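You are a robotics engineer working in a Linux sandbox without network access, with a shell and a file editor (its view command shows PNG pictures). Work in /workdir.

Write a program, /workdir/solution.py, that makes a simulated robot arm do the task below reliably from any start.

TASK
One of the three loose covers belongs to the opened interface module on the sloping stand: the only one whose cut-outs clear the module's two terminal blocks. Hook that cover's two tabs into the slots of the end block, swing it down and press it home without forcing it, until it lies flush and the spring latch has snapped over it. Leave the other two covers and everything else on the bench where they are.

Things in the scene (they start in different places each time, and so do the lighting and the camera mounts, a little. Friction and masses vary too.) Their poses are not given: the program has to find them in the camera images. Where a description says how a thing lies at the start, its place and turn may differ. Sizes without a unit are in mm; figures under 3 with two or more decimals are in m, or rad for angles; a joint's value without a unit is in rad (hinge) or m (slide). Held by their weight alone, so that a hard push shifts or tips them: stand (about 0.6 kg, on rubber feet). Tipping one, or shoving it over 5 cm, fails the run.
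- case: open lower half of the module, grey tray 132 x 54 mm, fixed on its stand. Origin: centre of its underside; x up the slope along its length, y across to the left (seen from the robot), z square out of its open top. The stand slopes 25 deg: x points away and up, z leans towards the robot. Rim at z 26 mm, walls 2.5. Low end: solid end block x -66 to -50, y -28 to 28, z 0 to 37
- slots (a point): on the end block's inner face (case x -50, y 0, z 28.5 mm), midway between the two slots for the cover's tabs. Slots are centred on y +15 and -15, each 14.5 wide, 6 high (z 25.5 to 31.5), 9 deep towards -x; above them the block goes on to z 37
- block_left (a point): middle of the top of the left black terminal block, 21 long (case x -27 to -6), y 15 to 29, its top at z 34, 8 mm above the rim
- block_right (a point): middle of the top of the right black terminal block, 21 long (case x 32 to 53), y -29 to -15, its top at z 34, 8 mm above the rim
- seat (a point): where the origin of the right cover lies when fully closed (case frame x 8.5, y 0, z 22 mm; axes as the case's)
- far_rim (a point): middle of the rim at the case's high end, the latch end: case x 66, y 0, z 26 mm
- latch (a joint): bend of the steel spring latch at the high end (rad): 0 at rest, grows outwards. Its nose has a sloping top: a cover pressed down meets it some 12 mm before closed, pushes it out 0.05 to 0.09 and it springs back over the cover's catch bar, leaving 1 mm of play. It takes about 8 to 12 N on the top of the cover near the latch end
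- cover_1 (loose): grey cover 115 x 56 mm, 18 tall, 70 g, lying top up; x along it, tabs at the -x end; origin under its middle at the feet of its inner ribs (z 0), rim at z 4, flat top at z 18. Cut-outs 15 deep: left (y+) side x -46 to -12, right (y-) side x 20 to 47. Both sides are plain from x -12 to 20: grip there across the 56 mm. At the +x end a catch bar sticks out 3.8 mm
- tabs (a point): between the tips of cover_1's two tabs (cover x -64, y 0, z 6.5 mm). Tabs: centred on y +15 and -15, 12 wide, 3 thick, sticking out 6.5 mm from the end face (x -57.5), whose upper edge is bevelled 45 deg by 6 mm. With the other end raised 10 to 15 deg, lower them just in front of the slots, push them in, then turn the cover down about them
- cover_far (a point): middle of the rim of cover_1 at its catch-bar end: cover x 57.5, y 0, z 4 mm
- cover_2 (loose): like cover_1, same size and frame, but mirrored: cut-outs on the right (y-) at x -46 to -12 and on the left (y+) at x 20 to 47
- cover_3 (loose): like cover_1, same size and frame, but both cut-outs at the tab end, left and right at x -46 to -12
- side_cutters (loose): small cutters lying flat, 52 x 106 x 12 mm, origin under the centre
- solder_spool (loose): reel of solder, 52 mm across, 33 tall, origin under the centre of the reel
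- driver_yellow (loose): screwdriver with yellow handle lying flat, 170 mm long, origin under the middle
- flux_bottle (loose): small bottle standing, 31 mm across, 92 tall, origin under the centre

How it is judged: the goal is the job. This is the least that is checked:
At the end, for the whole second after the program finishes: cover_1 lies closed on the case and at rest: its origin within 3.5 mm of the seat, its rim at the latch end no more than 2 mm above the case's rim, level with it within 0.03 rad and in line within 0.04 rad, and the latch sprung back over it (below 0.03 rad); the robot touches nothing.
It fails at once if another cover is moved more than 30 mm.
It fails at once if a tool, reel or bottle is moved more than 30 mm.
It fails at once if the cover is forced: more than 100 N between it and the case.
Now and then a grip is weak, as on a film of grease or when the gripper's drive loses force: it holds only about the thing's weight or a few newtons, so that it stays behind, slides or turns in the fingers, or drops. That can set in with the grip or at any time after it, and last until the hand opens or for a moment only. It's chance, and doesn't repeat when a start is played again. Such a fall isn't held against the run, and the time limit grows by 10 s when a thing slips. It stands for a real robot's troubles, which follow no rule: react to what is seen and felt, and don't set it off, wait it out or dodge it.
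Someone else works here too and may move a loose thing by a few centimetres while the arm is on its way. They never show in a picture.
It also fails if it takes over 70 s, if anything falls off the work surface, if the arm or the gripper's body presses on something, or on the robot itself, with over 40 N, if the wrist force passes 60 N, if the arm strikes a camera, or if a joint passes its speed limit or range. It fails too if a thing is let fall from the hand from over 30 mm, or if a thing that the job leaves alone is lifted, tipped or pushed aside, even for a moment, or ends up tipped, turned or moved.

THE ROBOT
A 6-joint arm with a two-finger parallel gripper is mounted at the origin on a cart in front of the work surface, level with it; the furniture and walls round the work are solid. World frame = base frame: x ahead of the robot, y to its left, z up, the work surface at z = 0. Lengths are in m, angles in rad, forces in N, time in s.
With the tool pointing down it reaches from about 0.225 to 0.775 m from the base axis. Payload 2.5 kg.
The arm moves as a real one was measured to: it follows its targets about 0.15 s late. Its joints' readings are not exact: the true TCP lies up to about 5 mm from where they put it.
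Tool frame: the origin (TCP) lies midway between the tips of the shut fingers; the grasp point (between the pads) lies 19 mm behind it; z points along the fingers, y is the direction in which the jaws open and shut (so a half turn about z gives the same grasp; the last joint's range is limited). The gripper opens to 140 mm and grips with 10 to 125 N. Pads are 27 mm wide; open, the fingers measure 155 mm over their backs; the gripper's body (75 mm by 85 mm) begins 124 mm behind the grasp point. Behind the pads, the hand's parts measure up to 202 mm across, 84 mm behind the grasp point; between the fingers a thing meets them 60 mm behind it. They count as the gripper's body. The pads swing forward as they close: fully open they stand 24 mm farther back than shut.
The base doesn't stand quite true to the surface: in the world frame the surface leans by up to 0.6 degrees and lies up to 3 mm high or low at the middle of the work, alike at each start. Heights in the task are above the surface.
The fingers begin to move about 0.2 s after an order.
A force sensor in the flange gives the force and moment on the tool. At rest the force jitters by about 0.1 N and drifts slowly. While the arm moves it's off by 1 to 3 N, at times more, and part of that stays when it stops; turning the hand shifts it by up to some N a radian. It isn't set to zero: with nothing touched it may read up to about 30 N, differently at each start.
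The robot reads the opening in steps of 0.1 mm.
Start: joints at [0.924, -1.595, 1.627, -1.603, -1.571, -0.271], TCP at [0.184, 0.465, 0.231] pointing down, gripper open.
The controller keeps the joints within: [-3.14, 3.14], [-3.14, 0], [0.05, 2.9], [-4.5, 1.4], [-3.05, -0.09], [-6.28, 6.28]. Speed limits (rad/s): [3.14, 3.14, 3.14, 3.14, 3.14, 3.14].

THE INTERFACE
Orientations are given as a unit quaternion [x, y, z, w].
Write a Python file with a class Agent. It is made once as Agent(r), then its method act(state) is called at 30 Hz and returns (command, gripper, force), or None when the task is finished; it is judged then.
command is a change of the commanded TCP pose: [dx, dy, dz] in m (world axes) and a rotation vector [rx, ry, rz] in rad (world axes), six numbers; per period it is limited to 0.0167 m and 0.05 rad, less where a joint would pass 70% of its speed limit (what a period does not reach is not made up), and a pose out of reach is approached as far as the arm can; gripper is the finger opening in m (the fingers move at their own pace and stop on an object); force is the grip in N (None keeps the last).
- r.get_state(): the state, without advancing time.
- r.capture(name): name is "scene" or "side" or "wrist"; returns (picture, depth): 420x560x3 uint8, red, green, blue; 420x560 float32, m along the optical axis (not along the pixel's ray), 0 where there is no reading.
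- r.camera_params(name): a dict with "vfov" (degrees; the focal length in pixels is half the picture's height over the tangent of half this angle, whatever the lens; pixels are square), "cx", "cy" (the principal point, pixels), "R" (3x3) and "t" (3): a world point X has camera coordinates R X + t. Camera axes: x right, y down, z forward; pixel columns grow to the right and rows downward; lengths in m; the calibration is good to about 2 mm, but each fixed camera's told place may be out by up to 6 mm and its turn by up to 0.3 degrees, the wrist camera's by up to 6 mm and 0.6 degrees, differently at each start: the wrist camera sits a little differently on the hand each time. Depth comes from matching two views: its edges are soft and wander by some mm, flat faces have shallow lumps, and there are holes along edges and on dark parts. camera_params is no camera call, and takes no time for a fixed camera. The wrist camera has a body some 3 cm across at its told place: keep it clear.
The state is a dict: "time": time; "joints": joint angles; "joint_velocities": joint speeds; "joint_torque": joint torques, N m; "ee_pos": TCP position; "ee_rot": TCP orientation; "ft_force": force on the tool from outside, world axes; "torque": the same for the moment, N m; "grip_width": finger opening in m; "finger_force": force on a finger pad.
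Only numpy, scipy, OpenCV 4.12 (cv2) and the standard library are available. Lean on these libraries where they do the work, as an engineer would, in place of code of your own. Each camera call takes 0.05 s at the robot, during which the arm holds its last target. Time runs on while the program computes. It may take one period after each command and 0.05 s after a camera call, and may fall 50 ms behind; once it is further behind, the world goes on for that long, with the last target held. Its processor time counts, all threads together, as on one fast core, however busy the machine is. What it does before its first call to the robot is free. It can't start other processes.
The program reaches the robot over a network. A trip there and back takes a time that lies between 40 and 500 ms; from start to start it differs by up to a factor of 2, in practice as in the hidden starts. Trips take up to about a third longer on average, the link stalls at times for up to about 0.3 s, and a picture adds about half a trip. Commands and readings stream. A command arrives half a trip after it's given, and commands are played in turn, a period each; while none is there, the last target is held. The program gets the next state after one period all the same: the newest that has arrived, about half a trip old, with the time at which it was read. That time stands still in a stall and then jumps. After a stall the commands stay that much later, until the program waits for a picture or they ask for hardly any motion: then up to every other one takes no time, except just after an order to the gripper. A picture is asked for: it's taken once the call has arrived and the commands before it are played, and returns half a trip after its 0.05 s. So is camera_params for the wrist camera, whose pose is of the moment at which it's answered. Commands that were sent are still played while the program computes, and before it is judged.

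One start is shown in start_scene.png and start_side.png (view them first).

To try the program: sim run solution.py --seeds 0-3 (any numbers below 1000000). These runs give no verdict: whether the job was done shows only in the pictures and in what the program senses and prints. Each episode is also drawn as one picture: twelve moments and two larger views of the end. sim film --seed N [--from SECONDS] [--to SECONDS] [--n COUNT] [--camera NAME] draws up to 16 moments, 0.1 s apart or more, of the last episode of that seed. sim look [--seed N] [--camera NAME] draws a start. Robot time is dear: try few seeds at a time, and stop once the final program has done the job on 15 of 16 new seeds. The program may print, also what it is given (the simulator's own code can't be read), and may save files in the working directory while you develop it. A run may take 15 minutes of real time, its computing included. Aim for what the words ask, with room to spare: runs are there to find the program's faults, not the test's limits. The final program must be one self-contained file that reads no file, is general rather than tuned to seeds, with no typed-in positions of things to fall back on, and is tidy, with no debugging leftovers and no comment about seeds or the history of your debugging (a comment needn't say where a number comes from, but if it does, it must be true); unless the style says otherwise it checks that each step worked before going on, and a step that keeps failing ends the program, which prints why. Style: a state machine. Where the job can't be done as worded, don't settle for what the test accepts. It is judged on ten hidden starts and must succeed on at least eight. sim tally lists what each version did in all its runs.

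View /workdir/start_scene.png

View /workdir/start_side.png

```bash
cd /workdir; ls -la; sim --help; sim run --help; sim film --help; sim look --help; nproc; python3 -V
```

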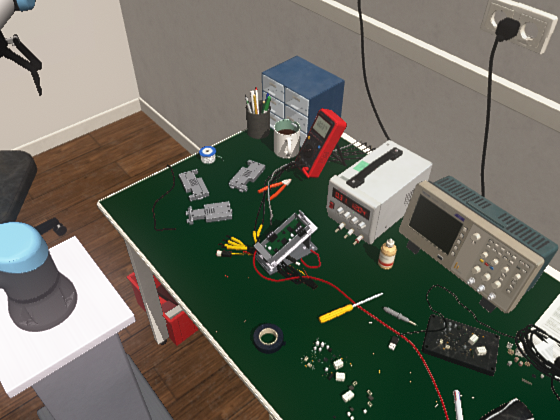

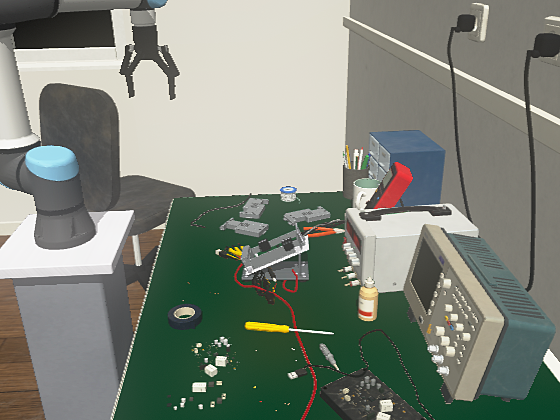

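```text
total 672
drwxr-xr-x  3 agent agent   4096 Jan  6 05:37 .
drwxr-xr-x 23 root  root    4096 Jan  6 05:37 ..
drwxr-xr-x  2 agent agent   4096 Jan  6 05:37 pics
-rw-r--r--  1 agent agent 362100 Jan  1  1970 start_scene.png
-rw-r--r--  1 agent agent 308274 Jan  1  1970 start_side.png
usage: sim [-h] {run,look,film,tally} ...

positional arguments:
  {run,look,film,tally}

options:
  -h, --help            show this help message and exit
usage: sim run [-h] [--seeds SEEDS] [--film] program

positional arguments:
  program

options:
  -h, --help     show this help message and exit
  --seeds SEEDS
  --film
usage: sim film [-h] [--seed SEED] [--from START] [--to STOP] [--n N]
                [--camera CAMERA]

options:
  -h, --help       show this help message and exit
  --seed SEED
  --from START
  --to STOP
  --n N
  --camera CAMERA
usage: sim look [-h] [--seed SEED] [--camera CAMERA]

options:
  -h, --help       show this help message and exit
  --seed SEED
  --camera CAMERA
4
Python 3.13.15
```

```bash
cd /workdir; sim look --seed 1 --camera wrist; sim look --seed 2; sim look --seed 3 --camera scene; ls pics; python3 -c "import matplotlib; print('mpl')"
cat > probe.py <<'E'
import numpy as np, pickle, time
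class Agent:
    def __init__(s,r):
        s.r=r
    def act(s,st):
        print(st)
        d={}
        for n in ('scene','side','wrist'):
            d[n]=(s.r.capture(n),s.r.camera_params(n)); print(n,d[n][1], s.r.get_state()['time'])
        d['st']=st
        pickle.dump(d,open('/workdir/p_%d.pkl'%(time.time()*10%1e7),'wb'))
        return None
E
sim run probe.py --seeds 0-3; ls
```

```text
picture: /workdir/pics/look_1.png
picture: /workdir/pics/look_2.png
picture: /workdir/pics/look_3.png
look_1.png
look_2.png
look_3.png
seed 0: ran (2.05 s)
  peaks (forces smoothed over 0.04 s; joint_speed as a share of its limit): {'wrist_N': 0.03, 'joint_speed': 0.0}
  printed:
    {'time': 0.0, 'joints': array([ 0.9237  , -1.5945  ,  1.6272  , -1.6035  , -1.5708  , -0.271308]), 'joint_velocities': array([ 0.00030124, -0.00030654, -0.00118338, -0.00051805, -0.00091314,
           -0.00015364]), 'joint_torque': array([ 1.69275306e-01, -2.26585086e+01, -2.37220175e+01, -2.65698924e+00,
            1.35656304e-02,  3.36768548e-03]), 'ee_pos': array([0.18350554, 0.46511737, 0.23119886]), 'ee_rot': array([8.26742390e-01, 5.62580679e-01, 2.32827961e-06, 1.15123061e-06]), 'ft_force': array([ 2.56105849,  4.46033837, -7.44159416]), 'torque': array([ 0.10702848, -0.14486591, -0.04860432]), 'finger_force': 0.0, 'grip_width': 0.140012}
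    scene {'vfov': 43.619920601140976, 'cx': 261.50657678340764, 'cy': 208.65779614902905, 'R': array([[ 0.80748964, -0.58962686, -0.01733907],
           [-0.42924376, -0.56717625, -0.70289466],
           [ 0.40461126,  0.57502284, -0.7110826 ]]), 't': array([-0.50195268,  0.19178637,  1.26389775])} 0.1583
    side {'vfov': 40.989809856541, 'cx': 276.2686232960358, 'cy': 210.52942316022015, 'R': array([[ 0.99745462, -0.0696986 , -0.01504643],
           [-0.0426712 , -0.41441376, -0.90908768],
           [ 0.05712669,  0.90741575, -0.41633304]]), 't': array([-0.52535307,  0.04241295,  1.45617804])} 0.3833
    wrist {'vfov': 59.683958583567794, 'cx': 280.9393937571338, 'cy': 214.08265408355587, 'R': array([[ 9.29738834e-01, -3.68219496e-01,  3.22285379e-04],
           [-3.56768336e-01, -9.00607864e-01,  2.48237446e-01],
           [-9.11156144e-02, -2.30910975e-01, -9.68699162e-01]]), 't': array([0.00205863, 0.45169362, 0.58530621])} 0.6917
seed 1: ran (2.33 s)
  peaks (forces smoothed over 0.04 s; joint_speed as a share of its limit): {'wrist_N': 0.03, 'joint_speed': 0.0}
  printed:
    {'time': 0.0, 'joints': array([ 0.9237  , -1.5945  ,  1.6272  , -1.6035  , -1.5708  , -0.271296]), 'joint_velocities': array([-0.00033228,  0.00014005, -0.00104826, -0.00017489,  0.00084976,
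            0.00064572]), 'joint_torque': array([ 1.71132593e-01, -2.26697396e+01, -2.37177785e+01, -2.65571732e+00,
            2.30299551e-02,  7.91753237e-03]), 'ee_pos': array([0.18350554, 0.46511737, 0.23119886]), 'ee_rot': array([8.26745766e-01, 5.62575719e-01, 2.32828652e-06, 1.15121664e-06]), 'ft_force': array([ 0.53657477, -4.58158184, -1.92780353]), 'torque': array([-0.03523917,  0.02596493, -0.04943645]), 'finger_force': 0.0, 'grip_width': 0.140012}
    scene {'vfov': 43.619920601140976, 'cx': 261.50657678340764, 'cy': 208.65779614902905, 'R': array([[ 0.81165855, -0.58411522,  0.00444976],
           [-0.41014171, -0.57530435, -0.70767837],
           [ 0.41592567,  0.57256817, -0.70652071]]), 't': array([-0.52152643,  0.20882682,  1.24189668])} 0.2
    side {'vfov': 40.989809856541, 'cx': 276.2686232960358, 'cy': 210.52942316022015, 'R': array([[ 0.99862123, -0.052317  , -0.00430869],
           [-0.02721453, -0.44578056, -0.89472848],
           [ 0.04488878,  0.89361212, -0.44658972]]), 't': array([-0.52646979,  0.00795355,  1.46743779])} 0.4917
    wrist {'vfov': 59.683958583567794, 'cx': 280.9393937571338, 'cy': 214.08265408355587, 'R': array([[ 9.29738777e-01, -3.68219639e-01,  3.22362788e-04],
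           [-3.56768500e-01, -9.00607819e-01,  2.48237374e-01],
           [-9.11155540e-02, -2.30910922e-01, -9.68699180e-01]]), 't': array([0.00205995, 0.45169508, 0.58530116])} 0.9417
seed 2: ran (2.05 s)
  peaks (forces smoothed over 0.04 s; joint_speed as a share of its limit): {'wrist_N': 0.03, 'joint_speed': 0.0}
  printed:
    {'time': 0.0, 'joints': array([ 0.9237  , -1.5945  ,  1.6272  , -1.6035  , -1.5708  , -0.271296]), 'joint_velocities': array([-0.00044652, -0.00043193,  0.00031664,  0.00019378,  0.00040586,
           -0.00082728]), 'joint_torque': array([ 1.69306074e-01, -2.26772892e+01, -2.37223522e+01, -2.65715998e+00,
            1.43427784e-02, -6.22765226e-03]), 'ee_pos': array([0.18350554, 0.46511737, 0.23119886]), 'ee_rot': array([8.26745766e-01, 5.62575719e-01, 2.32828652e-06, 1.15121664e-06]), 'ft_force': array([-0.19561431, -1.47503334, -6.47384011]), 'torque': array([ 0.05745581,  0.08834365, -0.01999909]), 'finger_force': 0.0, 'grip_width': 0.140012}
    scene {'vfov': 43.619920601140976, 'cx': 261.50657678340764, 'cy': 208.65779614902905, 'R': array([[ 0.8168401 , -0.5767844 ,  0.00959245],
           [-0.4055454 , -0.58599902, -0.70152554],
           [ 0.41025015,  0.56914401, -0.71257976]]), 't': array([-0.51397939,  0.17768415,  1.26838316])} 0.1583
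    side {'vfov': 40.989809856541, 'cx': 276.2686232960358, 'cy': 210.52942316022015, 'R': array([[ 0.9980655 , -0.06150304, -0.00909033],
           [-0.03369088, -0.41215956, -0.91048856],
           [ 0.05225115,  0.90903348, -0.41343433]]), 't': array([-0.54077678,  0.05988539,  1.46508609])} 0.3667
    wrist {'vfov': 59.683958583567794, 'cx': 280.9393937571338, 'cy': 214.08265408355587, 'R': array([[ 9.29738834e-01, -3.68219496e-01,  3.22285379e-04],
           [-3.56768336e-01, -9.00607864e-01,  2.48237446e-01],
           [-9.11156144e-02, -2.30910975e-01, -9.68699162e-01]]), 't': array([0.00206013, 0.45170203, 0.58529716])} 0.7
seed 3: ran (2.25 s)
  peaks (forces smoothed over 0.04 s; joint_speed as a share of its limit): {'wrist_N': 0.03, 'joint_speed': 0.0}
  printed:
    {'time': 0.0, 'joints': array([ 0.9237  , -1.5945  ,  1.6272  , -1.6035  , -1.5708  , -0.271296]), 'joint_velocities': array([-0.0005974 ,  0.00043629, -0.00016568,  0.00037614, -0.00033023,
           -0.00061214]), 'joint_torque': array([ 1.62137699e-01, -2.26899733e+01, -2.37242817e+01, -2.64755122e+00,
            1.83843719e-02, -1.28643157e-03]), 'ee_pos': array([0.18350554, 0.46511737, 0.23119886]), 'ee_rot': array([8.26745766e-01, 5.62575719e-01, 2.32828652e-06, 1.15121664e-06]), 'ft_force': array([2.20545509, 0.213239  , 0.63978568]), 'torque': array([-0.00317612, -0.0294231 , -0.00643843]), 'finger_force': 0.0, 'grip_width': 0.140012}
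    scene {'vfov': 43.619920601140976, 'cx': 261.50657678340764, 'cy': 208.65779614902905, 'R': array([[ 0.83447561, -0.55039624,  0.02672889],
           [-0.3743124 , -0.60177083, -0.70552257],
           [ 0.40440164,  0.57873642, -0.70818321]]), 't': array([-0.50869186,  0.18190249,  1.26484912])} 0.1917
    side {'vfov': 40.989809856541, 'cx': 276.2686232960358, 'cy': 210.52942316022015, 'R': array([[ 0.99771537, -0.05945617,  0.03207808],
           [ 0.00325822, -0.43192441, -0.90190392],
           [ 0.06747906,  0.89994792, -0.4307439 ]]), 't': array([-0.54191038,  0.00649751,  1.45946838])} 0.4667
    wrist {'vfov': 59.683958583567794, 'cx': 280.9393937571338, 'cy': 214.08265408355587, 'R': array([[ 9.29738797e-01, -3.68219588e-01,  3.22298749e-04],
           [-3.56768434e-01, -9.00607839e-01,  2.48237396e-01],
           [-9.11156070e-02, -2.30910924e-01, -9.68699175e-01]]), 't': array([0.00205904, 0.45169676, 0.58530362])} 0.875
4 run
p_2140458.pkl
p_2140461.pkl
p_2140465.pkl
pics
probe.py
start_scene.png
start_side.png
Traceback (most recent call last):
  File "<string>", line 1, in <module>
    import matplotlib; print('mpl')
    ^^^^^^^^^^^^^^^^^
ModuleNotFoundError: No module named 'matplotlib'
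```

View /workdir/pics/look_1.png

View /workdir/pics/look_2.png

View /workdir/pics/look_3.png

```bash
cd /workdir; ls . pics; python3 -c "
import pickle,glob,numpy as np
from scipy.spatial.transform import Rotation as Ro
np.set_printoptions(precision=4,suppress=True)
for f in sorted(glob.glob('p_*.pkl')):
    d=pickle.load(open(f,'rb')); st=d['st'];c=d['wrist'][1]
    Rt=Ro.from_quat(st['ee_rot']).as_matrix()
    print(Rt);print(Rt.T@c['R'].T, Rt.T@(-c['R'].T@c['t']-st['ee_pos']))
    for n in ('scene','side'): c=d[n][1];print(-c['R'].T@c['t'])
"
```

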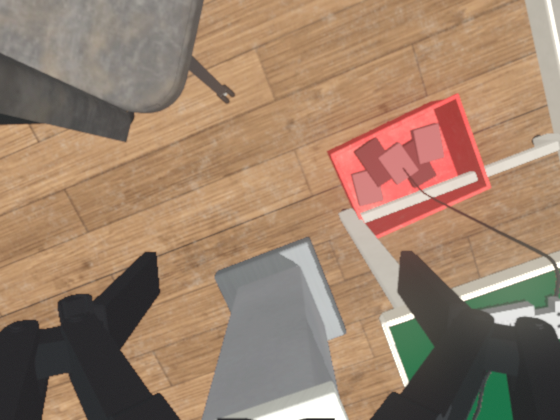

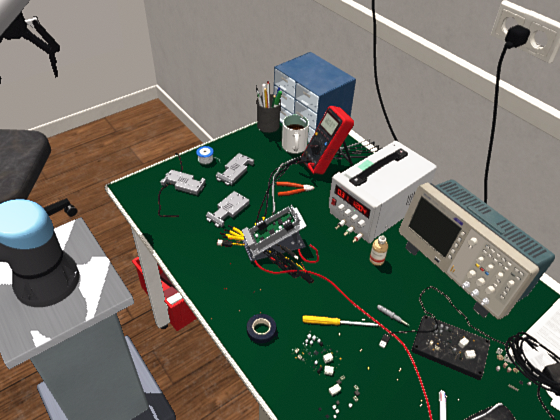

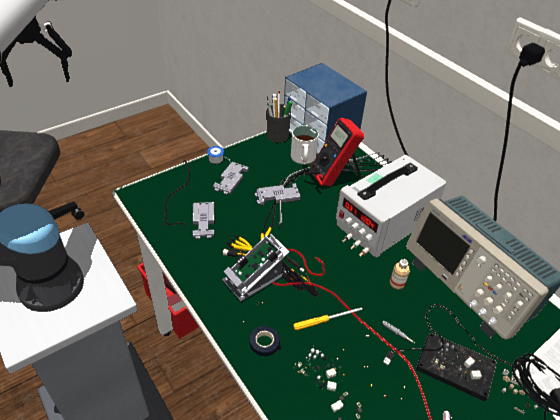

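```text
.:
p_2140458.pkl
p_2140461.pkl
p_2140465.pkl
pics
probe.py
start_scene.png
start_side.png

pics:
look_1.png
look_2.png
look_3.png
[[ 0.367   0.9302  0.    ]
 [ 0.9302 -0.367   0.    ]
 [ 0.      0.     -1.    ]]
[[-0.0013 -0.9687 -0.2482]
 [ 1.     -0.0013 -0.    ]
 [-0.0003 -0.2482  0.9687]] [ 0.0829 -0.0014 -0.2236]
[-0.0285 -0.9142  1.0334]
[ 0.4652 -1.3404  0.6553]
[[ 0.367   0.9302  0.    ]
 [ 0.9302 -0.367   0.    ]
 [ 0.      0.     -1.    ]]
[[-0.0013 -0.9687 -0.2482]
 [ 1.     -0.0013 -0.    ]
 [-0.0003 -0.2482  0.9687]] [ 0.0828 -0.0014 -0.2237]
[-0.0189 -0.9025  1.0377]
[ 0.4422 -1.3429  0.6519]
[[ 0.367   0.9302  0.    ]
 [ 0.9302 -0.367   0.    ]
 [ 0.      0.     -1.    ]]
[[-0.0013 -0.9687 -0.2482]
 [ 1.     -0.0013 -0.    ]
 [-0.0003 -0.2482  0.9687]] [ 0.0828 -0.0014 -0.2237]
[-0.0237 -0.914   1.0248]
[ 0.4426 -1.3404  0.6369]
```

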